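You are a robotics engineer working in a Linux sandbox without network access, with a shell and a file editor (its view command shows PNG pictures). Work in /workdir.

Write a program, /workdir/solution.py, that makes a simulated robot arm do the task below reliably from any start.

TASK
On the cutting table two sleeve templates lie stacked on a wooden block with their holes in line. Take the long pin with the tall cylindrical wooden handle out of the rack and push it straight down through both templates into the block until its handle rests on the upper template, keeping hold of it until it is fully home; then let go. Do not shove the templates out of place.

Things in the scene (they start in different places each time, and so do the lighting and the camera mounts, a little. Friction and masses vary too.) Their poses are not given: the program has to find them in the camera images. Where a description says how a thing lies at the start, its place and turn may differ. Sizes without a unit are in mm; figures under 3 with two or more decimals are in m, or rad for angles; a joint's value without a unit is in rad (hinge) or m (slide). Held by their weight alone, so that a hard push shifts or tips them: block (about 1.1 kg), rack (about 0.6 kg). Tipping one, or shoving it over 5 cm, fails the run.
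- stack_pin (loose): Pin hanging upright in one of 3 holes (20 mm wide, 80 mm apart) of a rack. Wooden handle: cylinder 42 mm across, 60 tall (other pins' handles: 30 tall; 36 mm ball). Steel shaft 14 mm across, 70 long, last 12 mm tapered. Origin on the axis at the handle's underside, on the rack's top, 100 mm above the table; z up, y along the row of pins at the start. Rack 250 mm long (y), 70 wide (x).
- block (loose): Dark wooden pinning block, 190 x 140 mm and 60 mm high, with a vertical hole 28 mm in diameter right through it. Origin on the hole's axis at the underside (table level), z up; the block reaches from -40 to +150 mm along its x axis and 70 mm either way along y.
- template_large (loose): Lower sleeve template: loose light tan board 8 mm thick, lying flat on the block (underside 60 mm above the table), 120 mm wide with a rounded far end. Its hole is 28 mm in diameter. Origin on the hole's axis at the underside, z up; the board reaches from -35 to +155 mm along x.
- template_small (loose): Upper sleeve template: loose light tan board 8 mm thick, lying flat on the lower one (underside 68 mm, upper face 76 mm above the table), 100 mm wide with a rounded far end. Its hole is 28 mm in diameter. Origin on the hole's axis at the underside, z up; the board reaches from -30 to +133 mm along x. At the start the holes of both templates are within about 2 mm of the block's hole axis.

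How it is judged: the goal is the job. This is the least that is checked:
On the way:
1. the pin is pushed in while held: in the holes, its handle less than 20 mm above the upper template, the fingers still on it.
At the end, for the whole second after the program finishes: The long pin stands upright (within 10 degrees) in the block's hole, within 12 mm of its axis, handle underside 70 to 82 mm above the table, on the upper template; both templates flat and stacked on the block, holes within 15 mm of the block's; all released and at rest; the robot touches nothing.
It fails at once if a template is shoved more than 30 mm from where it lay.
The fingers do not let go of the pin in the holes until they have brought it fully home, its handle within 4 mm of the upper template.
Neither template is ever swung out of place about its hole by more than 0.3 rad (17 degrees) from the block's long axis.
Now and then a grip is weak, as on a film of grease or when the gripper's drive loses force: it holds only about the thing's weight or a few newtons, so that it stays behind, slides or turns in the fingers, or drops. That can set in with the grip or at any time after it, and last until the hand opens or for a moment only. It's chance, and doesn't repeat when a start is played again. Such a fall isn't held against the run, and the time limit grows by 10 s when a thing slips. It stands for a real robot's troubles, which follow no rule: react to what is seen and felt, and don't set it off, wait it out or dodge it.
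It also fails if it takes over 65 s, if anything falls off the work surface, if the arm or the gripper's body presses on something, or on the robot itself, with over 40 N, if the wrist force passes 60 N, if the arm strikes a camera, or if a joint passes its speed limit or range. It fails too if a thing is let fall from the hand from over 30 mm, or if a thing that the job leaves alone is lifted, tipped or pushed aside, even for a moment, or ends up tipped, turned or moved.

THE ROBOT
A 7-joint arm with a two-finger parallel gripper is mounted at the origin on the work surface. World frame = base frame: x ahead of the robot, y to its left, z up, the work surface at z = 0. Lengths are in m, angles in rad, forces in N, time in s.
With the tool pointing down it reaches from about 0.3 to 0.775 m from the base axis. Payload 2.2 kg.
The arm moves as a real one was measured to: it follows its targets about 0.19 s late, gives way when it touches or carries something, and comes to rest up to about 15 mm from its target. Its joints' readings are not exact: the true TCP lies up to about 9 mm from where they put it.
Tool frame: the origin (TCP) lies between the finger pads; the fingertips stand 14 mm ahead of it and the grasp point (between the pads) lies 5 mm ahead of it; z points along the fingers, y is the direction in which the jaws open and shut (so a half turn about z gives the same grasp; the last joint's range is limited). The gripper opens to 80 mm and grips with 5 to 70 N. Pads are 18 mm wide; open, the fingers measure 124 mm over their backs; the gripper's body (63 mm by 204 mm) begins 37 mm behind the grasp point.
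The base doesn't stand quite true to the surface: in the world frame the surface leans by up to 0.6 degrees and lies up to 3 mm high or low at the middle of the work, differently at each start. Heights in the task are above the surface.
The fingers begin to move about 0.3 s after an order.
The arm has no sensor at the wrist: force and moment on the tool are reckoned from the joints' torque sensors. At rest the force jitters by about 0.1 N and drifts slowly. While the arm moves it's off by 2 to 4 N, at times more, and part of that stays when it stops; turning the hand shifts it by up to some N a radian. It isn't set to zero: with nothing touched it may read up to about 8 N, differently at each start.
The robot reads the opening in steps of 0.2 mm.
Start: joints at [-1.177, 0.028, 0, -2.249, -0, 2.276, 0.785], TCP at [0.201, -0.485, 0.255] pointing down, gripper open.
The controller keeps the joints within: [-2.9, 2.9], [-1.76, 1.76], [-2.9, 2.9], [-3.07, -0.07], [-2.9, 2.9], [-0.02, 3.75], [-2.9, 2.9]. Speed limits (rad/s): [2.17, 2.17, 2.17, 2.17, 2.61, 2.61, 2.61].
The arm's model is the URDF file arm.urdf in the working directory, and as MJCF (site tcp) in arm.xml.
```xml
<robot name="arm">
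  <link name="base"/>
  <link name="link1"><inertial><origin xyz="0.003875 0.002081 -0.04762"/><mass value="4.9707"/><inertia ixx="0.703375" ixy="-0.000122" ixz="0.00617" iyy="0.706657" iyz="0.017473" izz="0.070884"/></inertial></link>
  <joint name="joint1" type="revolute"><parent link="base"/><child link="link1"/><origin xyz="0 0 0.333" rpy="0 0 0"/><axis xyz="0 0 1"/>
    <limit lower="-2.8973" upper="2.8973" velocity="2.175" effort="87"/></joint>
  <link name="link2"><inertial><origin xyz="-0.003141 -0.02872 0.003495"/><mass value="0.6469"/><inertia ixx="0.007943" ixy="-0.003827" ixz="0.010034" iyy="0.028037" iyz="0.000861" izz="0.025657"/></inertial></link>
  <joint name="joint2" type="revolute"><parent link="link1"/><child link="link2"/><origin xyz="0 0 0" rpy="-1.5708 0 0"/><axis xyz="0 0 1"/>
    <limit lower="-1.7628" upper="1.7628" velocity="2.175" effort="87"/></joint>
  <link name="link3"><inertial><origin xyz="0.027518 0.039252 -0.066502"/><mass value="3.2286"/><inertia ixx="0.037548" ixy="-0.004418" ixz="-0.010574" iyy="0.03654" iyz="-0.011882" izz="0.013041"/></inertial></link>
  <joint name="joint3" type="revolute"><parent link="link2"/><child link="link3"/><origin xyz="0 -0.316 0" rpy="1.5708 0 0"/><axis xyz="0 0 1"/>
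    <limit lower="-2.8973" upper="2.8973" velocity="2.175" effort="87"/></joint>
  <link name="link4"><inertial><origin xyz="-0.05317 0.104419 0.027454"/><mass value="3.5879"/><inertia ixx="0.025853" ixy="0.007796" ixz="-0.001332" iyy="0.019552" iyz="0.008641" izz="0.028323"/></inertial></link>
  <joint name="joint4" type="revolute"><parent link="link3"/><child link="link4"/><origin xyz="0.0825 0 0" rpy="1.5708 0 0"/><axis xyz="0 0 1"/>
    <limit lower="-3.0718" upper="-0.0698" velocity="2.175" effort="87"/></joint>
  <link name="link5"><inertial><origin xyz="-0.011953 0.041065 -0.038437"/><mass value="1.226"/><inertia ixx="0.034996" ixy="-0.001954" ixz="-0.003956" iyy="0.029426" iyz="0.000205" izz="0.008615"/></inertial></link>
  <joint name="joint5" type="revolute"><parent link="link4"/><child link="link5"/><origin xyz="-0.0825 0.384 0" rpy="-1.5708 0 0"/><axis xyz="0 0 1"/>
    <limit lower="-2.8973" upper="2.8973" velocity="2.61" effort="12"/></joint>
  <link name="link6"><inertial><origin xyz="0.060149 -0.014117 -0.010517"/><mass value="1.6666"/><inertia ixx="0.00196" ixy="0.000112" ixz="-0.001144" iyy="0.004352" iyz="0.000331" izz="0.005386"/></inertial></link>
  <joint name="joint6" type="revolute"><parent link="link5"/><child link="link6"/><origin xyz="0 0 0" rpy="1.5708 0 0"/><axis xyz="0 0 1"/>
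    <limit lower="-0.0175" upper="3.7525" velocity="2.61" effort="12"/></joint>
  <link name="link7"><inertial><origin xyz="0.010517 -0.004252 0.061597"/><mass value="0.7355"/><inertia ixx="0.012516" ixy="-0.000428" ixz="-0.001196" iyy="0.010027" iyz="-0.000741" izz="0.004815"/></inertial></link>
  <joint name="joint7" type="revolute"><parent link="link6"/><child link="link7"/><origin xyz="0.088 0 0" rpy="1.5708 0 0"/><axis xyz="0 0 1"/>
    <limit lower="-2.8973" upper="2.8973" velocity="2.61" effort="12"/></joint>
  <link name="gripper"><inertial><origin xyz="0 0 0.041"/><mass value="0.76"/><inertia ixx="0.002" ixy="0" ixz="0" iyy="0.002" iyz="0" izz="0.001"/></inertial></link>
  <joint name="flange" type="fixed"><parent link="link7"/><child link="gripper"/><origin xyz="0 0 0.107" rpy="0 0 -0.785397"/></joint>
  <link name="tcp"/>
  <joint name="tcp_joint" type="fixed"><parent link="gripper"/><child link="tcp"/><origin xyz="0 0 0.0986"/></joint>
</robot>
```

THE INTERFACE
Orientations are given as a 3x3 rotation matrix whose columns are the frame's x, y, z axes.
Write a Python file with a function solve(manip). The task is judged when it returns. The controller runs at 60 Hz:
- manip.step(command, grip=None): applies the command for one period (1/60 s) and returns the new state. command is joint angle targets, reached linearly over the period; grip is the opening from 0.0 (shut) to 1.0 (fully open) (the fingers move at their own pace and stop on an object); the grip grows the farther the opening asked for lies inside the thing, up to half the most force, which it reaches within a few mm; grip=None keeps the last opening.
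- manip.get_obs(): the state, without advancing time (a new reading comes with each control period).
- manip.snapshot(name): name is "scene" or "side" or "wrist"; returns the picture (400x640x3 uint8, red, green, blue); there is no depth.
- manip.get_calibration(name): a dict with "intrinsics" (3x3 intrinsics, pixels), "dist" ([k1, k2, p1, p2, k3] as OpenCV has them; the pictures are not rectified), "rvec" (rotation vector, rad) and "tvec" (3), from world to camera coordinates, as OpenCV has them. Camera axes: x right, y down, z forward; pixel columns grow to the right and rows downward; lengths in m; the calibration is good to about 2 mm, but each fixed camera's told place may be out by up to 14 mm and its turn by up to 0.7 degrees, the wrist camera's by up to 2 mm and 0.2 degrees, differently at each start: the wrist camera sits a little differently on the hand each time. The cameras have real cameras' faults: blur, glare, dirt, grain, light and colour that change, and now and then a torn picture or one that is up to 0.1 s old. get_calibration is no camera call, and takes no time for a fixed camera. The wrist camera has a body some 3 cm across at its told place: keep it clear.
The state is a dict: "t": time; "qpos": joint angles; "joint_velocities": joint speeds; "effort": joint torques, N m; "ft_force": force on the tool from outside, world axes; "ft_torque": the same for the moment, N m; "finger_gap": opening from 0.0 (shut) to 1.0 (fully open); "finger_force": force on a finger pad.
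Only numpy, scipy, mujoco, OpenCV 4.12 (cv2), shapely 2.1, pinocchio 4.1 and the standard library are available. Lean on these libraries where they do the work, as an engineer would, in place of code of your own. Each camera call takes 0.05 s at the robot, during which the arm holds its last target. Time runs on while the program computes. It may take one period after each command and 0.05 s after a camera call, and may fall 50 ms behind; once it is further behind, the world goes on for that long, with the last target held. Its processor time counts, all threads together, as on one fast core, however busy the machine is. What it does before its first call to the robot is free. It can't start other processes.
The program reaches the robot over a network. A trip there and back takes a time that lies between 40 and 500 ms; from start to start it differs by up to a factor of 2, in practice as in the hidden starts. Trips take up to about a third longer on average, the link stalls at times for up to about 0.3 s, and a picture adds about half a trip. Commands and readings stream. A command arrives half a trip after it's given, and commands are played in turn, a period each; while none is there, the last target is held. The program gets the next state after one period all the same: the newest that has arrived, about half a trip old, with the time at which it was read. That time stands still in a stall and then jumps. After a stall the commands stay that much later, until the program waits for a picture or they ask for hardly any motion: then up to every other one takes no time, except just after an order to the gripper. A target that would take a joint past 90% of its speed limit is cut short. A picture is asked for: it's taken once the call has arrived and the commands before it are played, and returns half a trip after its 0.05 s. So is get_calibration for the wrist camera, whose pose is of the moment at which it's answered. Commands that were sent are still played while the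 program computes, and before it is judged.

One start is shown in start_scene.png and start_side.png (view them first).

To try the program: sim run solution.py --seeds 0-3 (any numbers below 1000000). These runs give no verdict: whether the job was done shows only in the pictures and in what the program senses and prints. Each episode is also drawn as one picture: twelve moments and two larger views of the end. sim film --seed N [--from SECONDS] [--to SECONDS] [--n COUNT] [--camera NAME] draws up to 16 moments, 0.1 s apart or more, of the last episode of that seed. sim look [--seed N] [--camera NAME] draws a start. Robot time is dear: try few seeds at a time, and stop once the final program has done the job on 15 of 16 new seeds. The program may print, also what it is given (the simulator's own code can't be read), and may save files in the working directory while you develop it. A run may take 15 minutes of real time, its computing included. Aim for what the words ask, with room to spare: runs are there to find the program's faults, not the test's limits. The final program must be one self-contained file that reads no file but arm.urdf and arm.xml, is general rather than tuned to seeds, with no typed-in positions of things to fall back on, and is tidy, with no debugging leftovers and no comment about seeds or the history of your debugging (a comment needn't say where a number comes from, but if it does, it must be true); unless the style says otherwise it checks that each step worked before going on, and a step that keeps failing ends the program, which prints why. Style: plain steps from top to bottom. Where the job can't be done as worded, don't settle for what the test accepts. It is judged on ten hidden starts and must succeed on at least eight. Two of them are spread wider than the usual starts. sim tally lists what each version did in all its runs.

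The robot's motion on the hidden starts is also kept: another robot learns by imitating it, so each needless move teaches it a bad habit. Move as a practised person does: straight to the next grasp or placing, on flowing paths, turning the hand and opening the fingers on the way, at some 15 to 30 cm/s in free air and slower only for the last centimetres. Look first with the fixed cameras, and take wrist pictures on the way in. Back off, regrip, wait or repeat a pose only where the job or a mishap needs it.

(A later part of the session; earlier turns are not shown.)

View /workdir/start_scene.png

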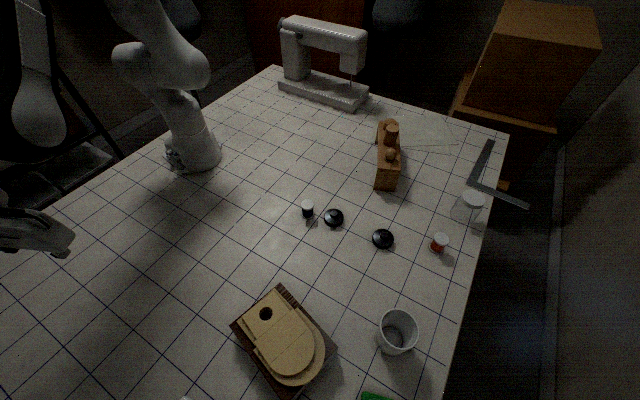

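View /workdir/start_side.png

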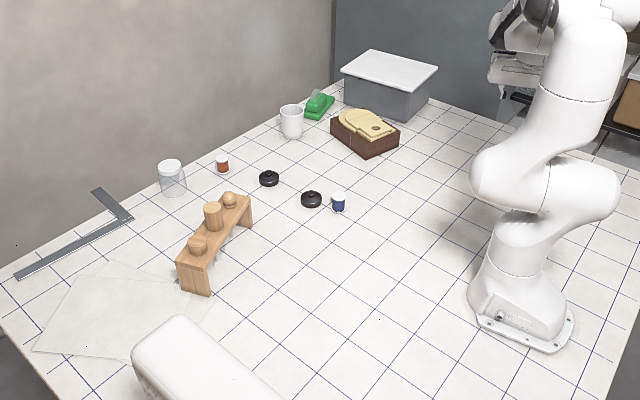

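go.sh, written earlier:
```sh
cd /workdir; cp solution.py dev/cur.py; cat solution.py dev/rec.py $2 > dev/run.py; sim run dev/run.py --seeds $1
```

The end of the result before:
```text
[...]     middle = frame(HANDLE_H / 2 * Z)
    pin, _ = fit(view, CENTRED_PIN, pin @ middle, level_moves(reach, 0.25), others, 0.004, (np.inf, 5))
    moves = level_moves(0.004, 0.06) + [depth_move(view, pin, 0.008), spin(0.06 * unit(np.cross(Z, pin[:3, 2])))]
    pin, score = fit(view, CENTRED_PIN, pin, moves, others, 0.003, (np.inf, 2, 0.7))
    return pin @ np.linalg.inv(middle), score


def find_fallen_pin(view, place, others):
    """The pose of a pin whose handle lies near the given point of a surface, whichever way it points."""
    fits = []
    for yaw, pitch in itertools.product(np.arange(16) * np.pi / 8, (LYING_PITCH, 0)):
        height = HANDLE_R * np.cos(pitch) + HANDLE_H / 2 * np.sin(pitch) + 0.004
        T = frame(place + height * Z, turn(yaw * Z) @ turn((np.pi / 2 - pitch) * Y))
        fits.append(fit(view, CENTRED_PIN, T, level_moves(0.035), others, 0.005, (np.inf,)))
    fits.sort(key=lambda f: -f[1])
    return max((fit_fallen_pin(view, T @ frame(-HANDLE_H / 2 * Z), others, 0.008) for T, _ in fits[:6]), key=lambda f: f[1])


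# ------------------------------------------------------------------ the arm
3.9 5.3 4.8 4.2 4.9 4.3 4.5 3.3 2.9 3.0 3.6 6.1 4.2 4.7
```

```bash
cd /workdir; python3 - <<'E'
s=open('solution.py').read()
def rep(a,b):
    global s
    assert a in s,a
    s=s.replace(a,b)
rep("SEEN = 0.48  # the least score of a true fit in a fixed camera","SEEN = 0.42  # a fit in a fixed camera counts if it scores more than this")
rep("pushed(robot, rest_force, 9)","pushed(robot, rest_force)");rep("pushed(robot, rest_force, 10)","pushed(robot, rest_force)")
rep("def pushed(robot, rest_force, limit):","def pushed(robot, rest_force):");rep("rest_force) > limit","rest_force) > BLOCKED")
rep("FIRM = 20 ","BLOCKED = 10               # N on the hand, beyond what motion alone makes it read\nFIRM = 20 ")
rep('''    wood = {yaw: [cv2.filter2D(wood, -1, top) for _, wood in plans]
            for yaw, (top, _) in STACK_STENCILS.items()}
    maps = {yaw: [np.clip(cv2.filter2D(light, -1, boards), -0.2, 0.6) * w for (light, _), w in zip(plans, wood[yaw])]
            for yaw, (_, boards) in STACK_STENCILS.items()}
''','''    maps = {yaw: [np.clip(cv2.filter2D(light, -1, boards), -0.2, 0.6) * cv2.filter2D(wood, -1, top) for light, wood in plans]
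            for yaw, (top, boards) in STACK_STENCILS.items()}
''')
rep('''    count = {1: 21, 2: 21, 3: 11, 4: 7}.get(len(moves), 5)''','''    count = {2: 21, 3: 11, 4: 7}[len(moves)]''')
rep('''        self.picture = cv2.undistort''','''        self.picture = cv2.undistort''')
open('solution.py','w').write(s)
E
sim run solution.py --seeds 1001-1008 | tee dev/f1.txt
cat > dev/ends.py <<'E'
import sys,re,cv2,numpy as np
P=re.findall(r'seed (\d+) drawn, picture: (\S+)',open(sys.argv[1]).read());o=[]
for s,p in P:
    a=cv2.imread(p);b=cv2.resize(a[675:],None,fx=.8,fy=.8);cv2.putText(b,s,(5,45),0,.9,(0,0,255),2);o.append(b)
cv2.imwrite('pics/a.png',np.vstack([np.hstack(o[i:i+2]) for i in range(0,len(o),2)]))
E
python3 dev/ends.py dev/f1.txt
```

View /workdir/pics/a.png

```text
seed 1001: ran (14.82 s, 0.51 s of it while the program computed)
  peaks (forces smoothed over 0.04 s; joint_speed as a share of its limit): {'wrist_N': 6.99, 'joint_speed': 0.26}
  printed:
    done: the pin stands home in the block
seed 1002: ran (16.32 s, 0.53 s of it while the program computed)
  peaks (forces smoothed over 0.04 s; joint_speed as a share of its limit): {'wrist_N': 7.67, 'joint_speed': 0.4}
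  printed:
    done: the pin stands home in the block
seed 1003: ran (13.97 s, 0.49 s of it while the program computed)
  peaks (forces smoothed over 0.04 s; joint_speed as a share of its limit): {'wrist_N': 6.78, 'joint_speed': 0.23}
  printed:
    done: the pin stands home in the block
seed 1004: ran (13.7 s, 0.52 s of it while the program computed)
  peaks (forces smoothed over 0.04 s; joint_speed as a share of its limit): {'wrist_N': 3.22, 'joint_speed': 0.23}
  printed:
    done: the pin stands home in the block
seed 1005: ran (14.64 s, 0.51 s of it while the program computed)
  peaks (forces smoothed over 0.04 s; joint_speed as a share of its limit): {'wrist_N': 3.71, 'joint_speed': 0.39}
  printed:
    done: the pin stands home in the block
seed 1006: ran (16.23 s, 0.54 s of it while the program computed)
  peaks (forces smoothed over 0.04 s; joint_speed as a share of its limit): {'wrist_N': 5.47, 'joint_speed': 0.37}
  printed:
    done: the pin stands home in the block
seed 1007: ran (16.41 s, 0.52 s of it while the program computed)
  peaks (forces smoothed over 0.04 s; joint_speed as a share of its limit): {'wrist_N': 6.46, 'joint_speed': 0.35}
  printed:
    done: the pin stands home in the block
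seed 1008: ran (15.06 s, 0.56 s of it while the program computed)
  peaks (forces smoothed over 0.04 s; joint_speed as a share of its limit): {'wrist_N': 6.11, 'joint_speed': 0.37}
  printed:
    done: the pin stands home in the block
seed 1001 drawn, picture: /workdir/pics/film_50_1001.png
seed 1002 drawn, picture: /workdir/pics/film_50_1002.png
seed 1003 drawn, picture: /workdir/pics/film_50_1003.png
seed 1004 drawn, picture: /workdir/pics/film_50_1004.png
seed 1005 drawn, picture: /workdir/pics/film_50_1005.png
seed 1006 drawn, picture: /workdir/pics/film_50_1006.png
seed 1007 drawn, picture: /workdir/pics/film_50_1007.png
seed 1008 drawn, picture: /workdir/pics/film_50_1008.png
8 run
```

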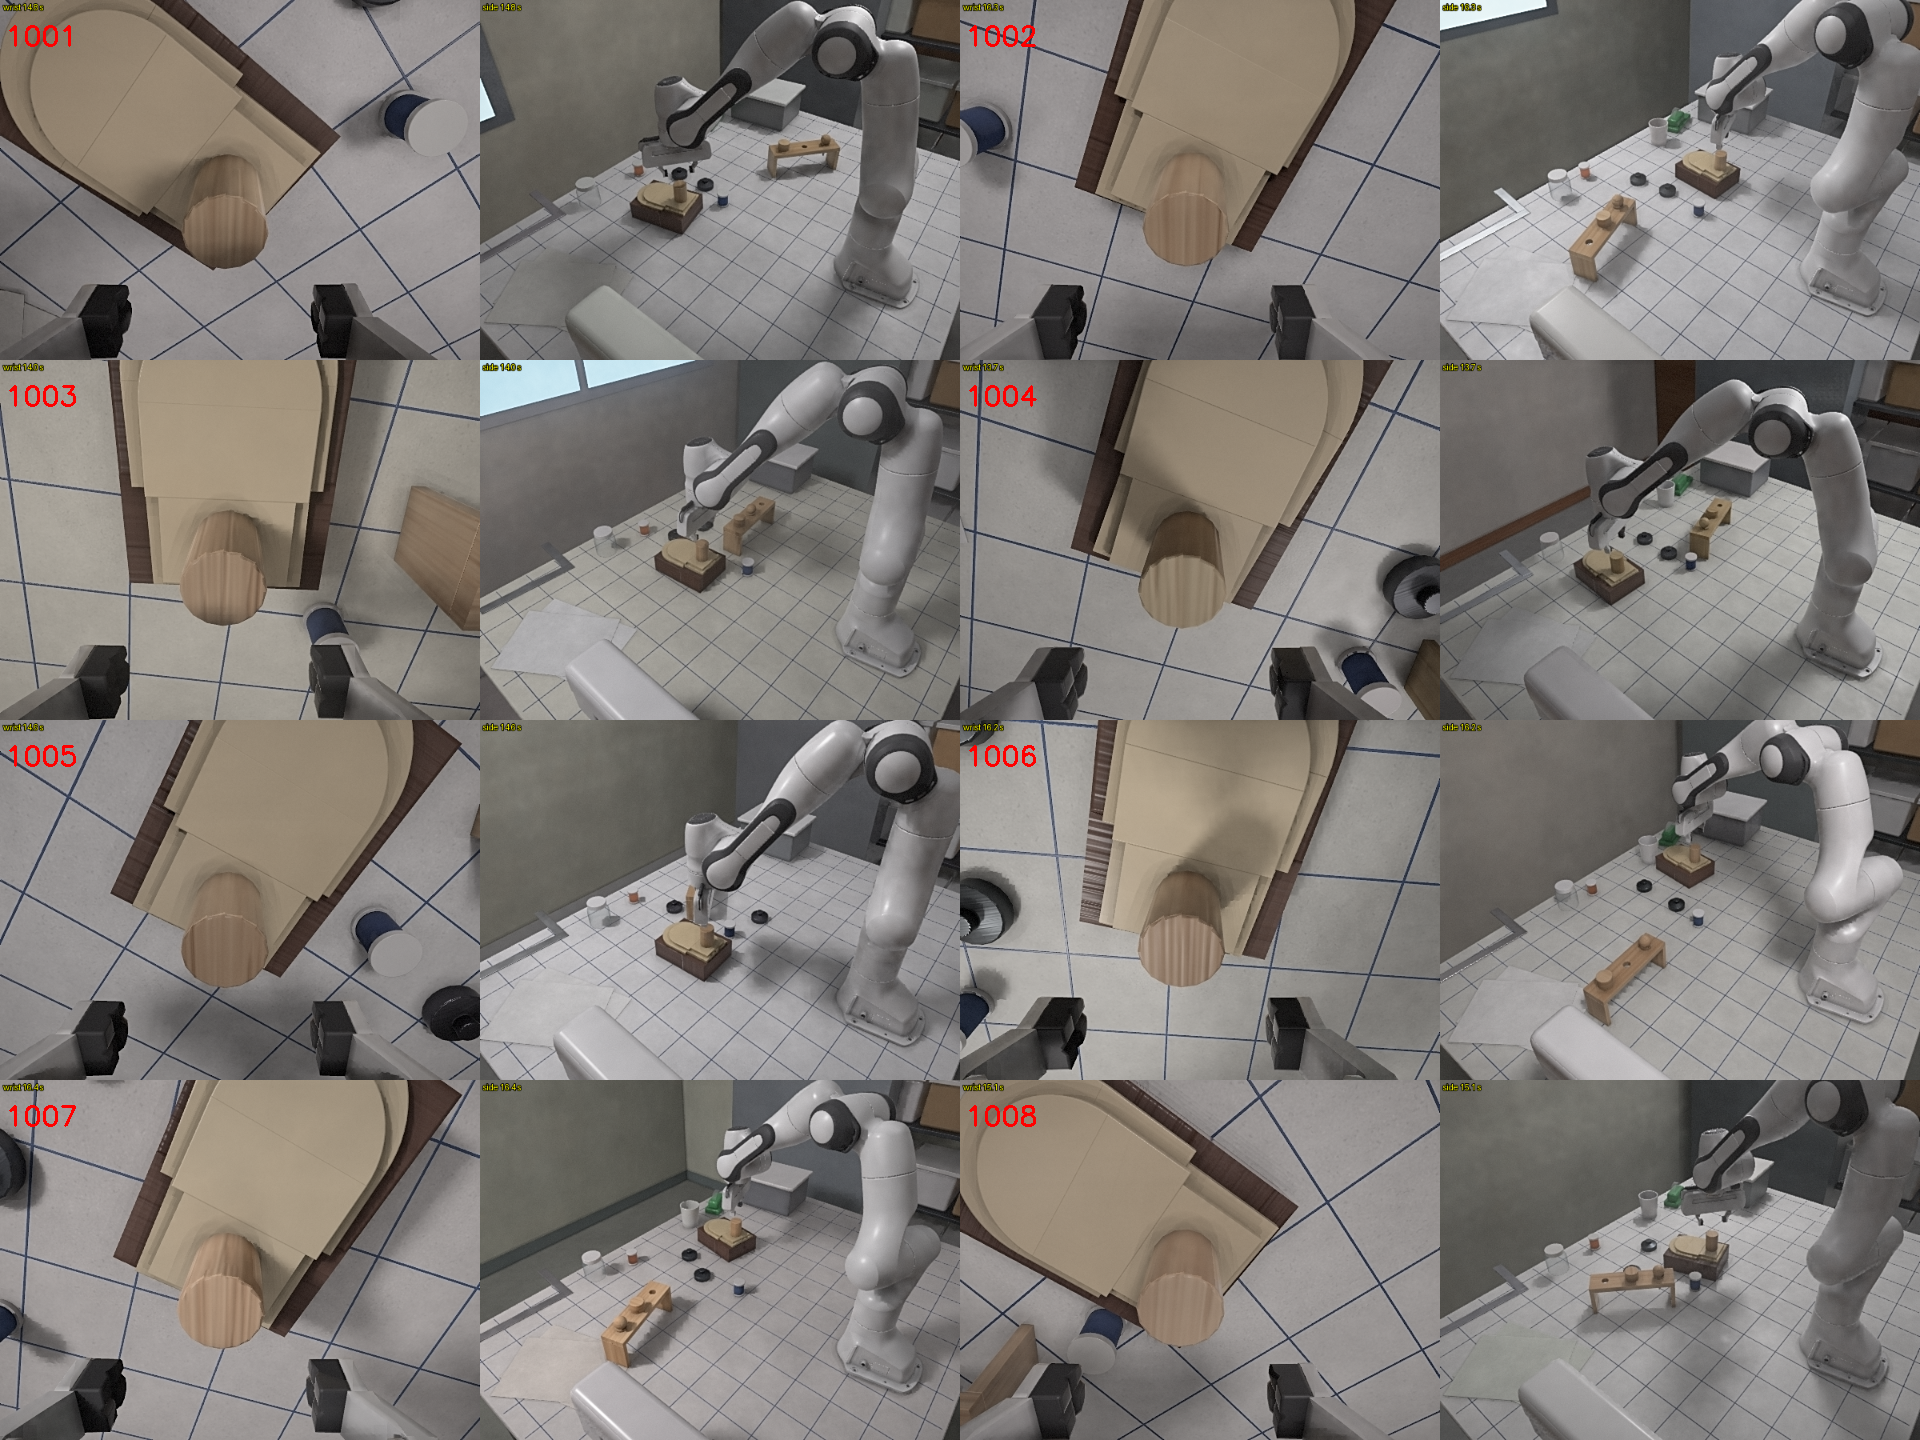

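```bash
cd /workdir; bash dev/go.sh 31 dev/inj_drop.py | tee dev/f3.txt; sim run solution.py --seeds 1009-1016 | tee dev/f2.txt; python3 dev/ends.py dev/f2.txt; cp $(grep -o '/workdir/pics/film.*' dev/f3.txt) pics/b.png
```

View /workdir/pics/a.png

View /workdir/pics/b.png

```text
seed 31: stopped at 12.73 s: the program stopped with an error, or used up its computing time (12.73 s, 0.45 s of it while the program computed)
  peaks (forces smoothed over 0.04 s; joint_speed as a share of its limit): {'wrist_N': 3.85, 'joint_speed': 0.42}
  printed:
    Traceback (most recent call last):
      File "/workdir/dev/run.py", line 1141, in solve
        try: _solve(_P(m))
             ~~~~~~^^^^^^^
      File "/workdir/dev/run.py", line 1097, in solve
        do_job(Robot(manip))
        ~~~~~~^^^^^^^^^^^^^^
      File "/workdir/dev/run.py", line 1076, in do_job
        where, pin, hand = locate_again(robot, scene, where)
                           ~~~~~~~~~~~~^^^^^^^^^^^^^^^^^^^^^
      File "/workdir/dev/run.py", line 1063, in locate_again
        return ("fallen", *go_to_fallen(robot, scene))
                           ~~~~~~~~~~~~^^^^^^^^^^^^^^
      File "/workdir/dev/run.py", line 1026, in go_to_fallen
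        pin = locate_fallen(robot, scene)
      File "/workdir/dev/run.py", line 1017, in locate_fallen
        pin, score = find_fallen_pin(robot.look("wrist"), place, robot.fingers())
                     ~~~~~~~~~~~~~~~^^^^^^^^^^^^^^^^^^^^^^^^^^^^^^^^^^^^^^^^^^^^^
      File "/workdir/dev/run.py", line 1110, in g
        out=f(*a,**k)
      File "/workdir/dev/run.py", line 460, in find_fallen_pin
        return max((fit_fallen_pin(view, T @ frame(-HANDLE_H / 2 * Z), others, 0.008) for T, _ in fits[:6]), key=lambda f: f[1])
      File "/workdir/dev/run.py", line 460, in <genexpr>
        return max((fit_fallen_pin(view, T @ frame(-HANDLE_H / 2 * Z), others, 0.008) for T, _ in fits[:6]), key=lambda f: f[1])
                    ~~~~~~~~~~~~~~^^^^^^^^^^^^^^^^^^^^^^^^^^^^^^^^^^^^^^^^^^^^^^^^^^^
      File "/workdir/dev/run.py", line 1110, in g
        out=f(*a,**k)
      File "/workdir/dev/run.py", line 448, in fit_fallen_pin
        pin, score = fit(view, CENTRED_PIN, pin, moves, others, 0.003, (np.inf, 2, 0.7))
                     ~~~^^^^^^^^^^^^^^^^^^^^^^^^^^^^^^^^^^^^^^^^^^^^^^^^^^^^^^^^^^^^^^^^
      File "/workdir/dev/run.py", line 219, in fit
        count = {2: 21, 3: 11, 4: 7}[len(moves)]
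                ~~~~~~~~~~~~~~~~~~~~^^^^^^^^^^^^
    KeyError: 5
     -0.12 -0.39 -0.04 -0.15 0.24 0.21  0.6 survey err [0. 0. 0.] F [-3.3 -1.9  1.2]
       fit_rack 0.73 [609.2 274.  110.8] [15.4 -4.9  5.8]
       fit_standing_pin 0.43 [594.5 353.6 110.8] [-1.5  0.7  0. ]
     0.09  6.8 take err [ 0.4 -0.2 -0.5] F [-5.2 -1.9  2.2]
    the grip gave way: looking for the pin
    data/run_216323927.pkl
seed 31 drawn, picture: /workdir/pics/film_51_31.png
1 run
seed 1009: ran (13.65 s, 0.55 s of it while the program computed)
  peaks (forces smoothed over 0.04 s; joint_speed as a share of its limit): {'wrist_N': 6.32, 'joint_speed': 0.25}
  printed:
    done: the pin stands home in the block
seed 1010: ran (14.67 s, 0.57 s of it while the program computed)
  peaks (forces smoothed over 0.04 s; joint_speed as a share of its limit): {'wrist_N': 3.29, 'joint_speed': 0.31}
  printed:
    done: the pin stands home in the block
seed 1011: ran (16.66 s, 0.52 s of it while the program computed)
  peaks (forces smoothed over 0.04 s; joint_speed as a share of its limit): {'wrist_N': 6.73, 'joint_speed': 0.39}
  printed:
    done: the pin stands home in the block
seed 1012: ran (15.88 s, 0.52 s of it while the program computed)
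  peaks (forces smoothed over 0.04 s; joint_speed as a share of its limit): {'wrist_N': 6.01, 'joint_speed': 0.42}
  printed:
    done: the pin stands home in the block
seed 1013: ran (14.2 s, 0.52 s of it while the program computed)
  peaks (forces smoothed over 0.04 s; joint_speed as a share of its limit): {'wrist_N': 3.98, 'joint_speed': 0.25}
  printed:
    done: the pin stands home in the block
seed 1014: ran (17.52 s, 0.53 s of it while the program computed)
  peaks (forces smoothed over 0.04 s; joint_speed as a share of its limit): {'wrist_N': 6.92, 'joint_speed': 0.41}
  printed:
    done: the pin stands home in the block
seed 1015: ran (15.69 s, 0.55 s of it while the program computed)
  peaks (forces smoothed over 0.04 s; joint_speed as a share of its limit): {'wrist_N': 7.03, 'joint_speed': 0.34}
  printed:
    done: the pin stands home in the block
seed 1016: ran (15.32 s, 0.49 s of it while the program computed)
  peaks (forces smoothed over 0.04 s; joint_speed as a share of its limit): {'wrist_N': 4.56, 'joint_speed': 0.28}
  printed:
    done: the pin stands home in the block
seed 1009 drawn, picture: /workdir/pics/film_59_1009.png
seed 1010 drawn, picture: /workdir/pics/film_59_1010.png
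seed 1011 drawn, picture: /workdir/pics/film_59_1011.png
seed 1012 drawn, picture: /workdir/pics/film_59_1012.png
seed 1013 drawn, picture: /workdir/pics/film_59_1013.png
seed 1014 drawn, picture: /workdir/pics/film_59_1014.png
seed 1015 drawn, picture: /workdir/pics/film_59_1015.png
seed 1016 drawn, picture: /workdir/pics/film_59_1016.png
8 run
```

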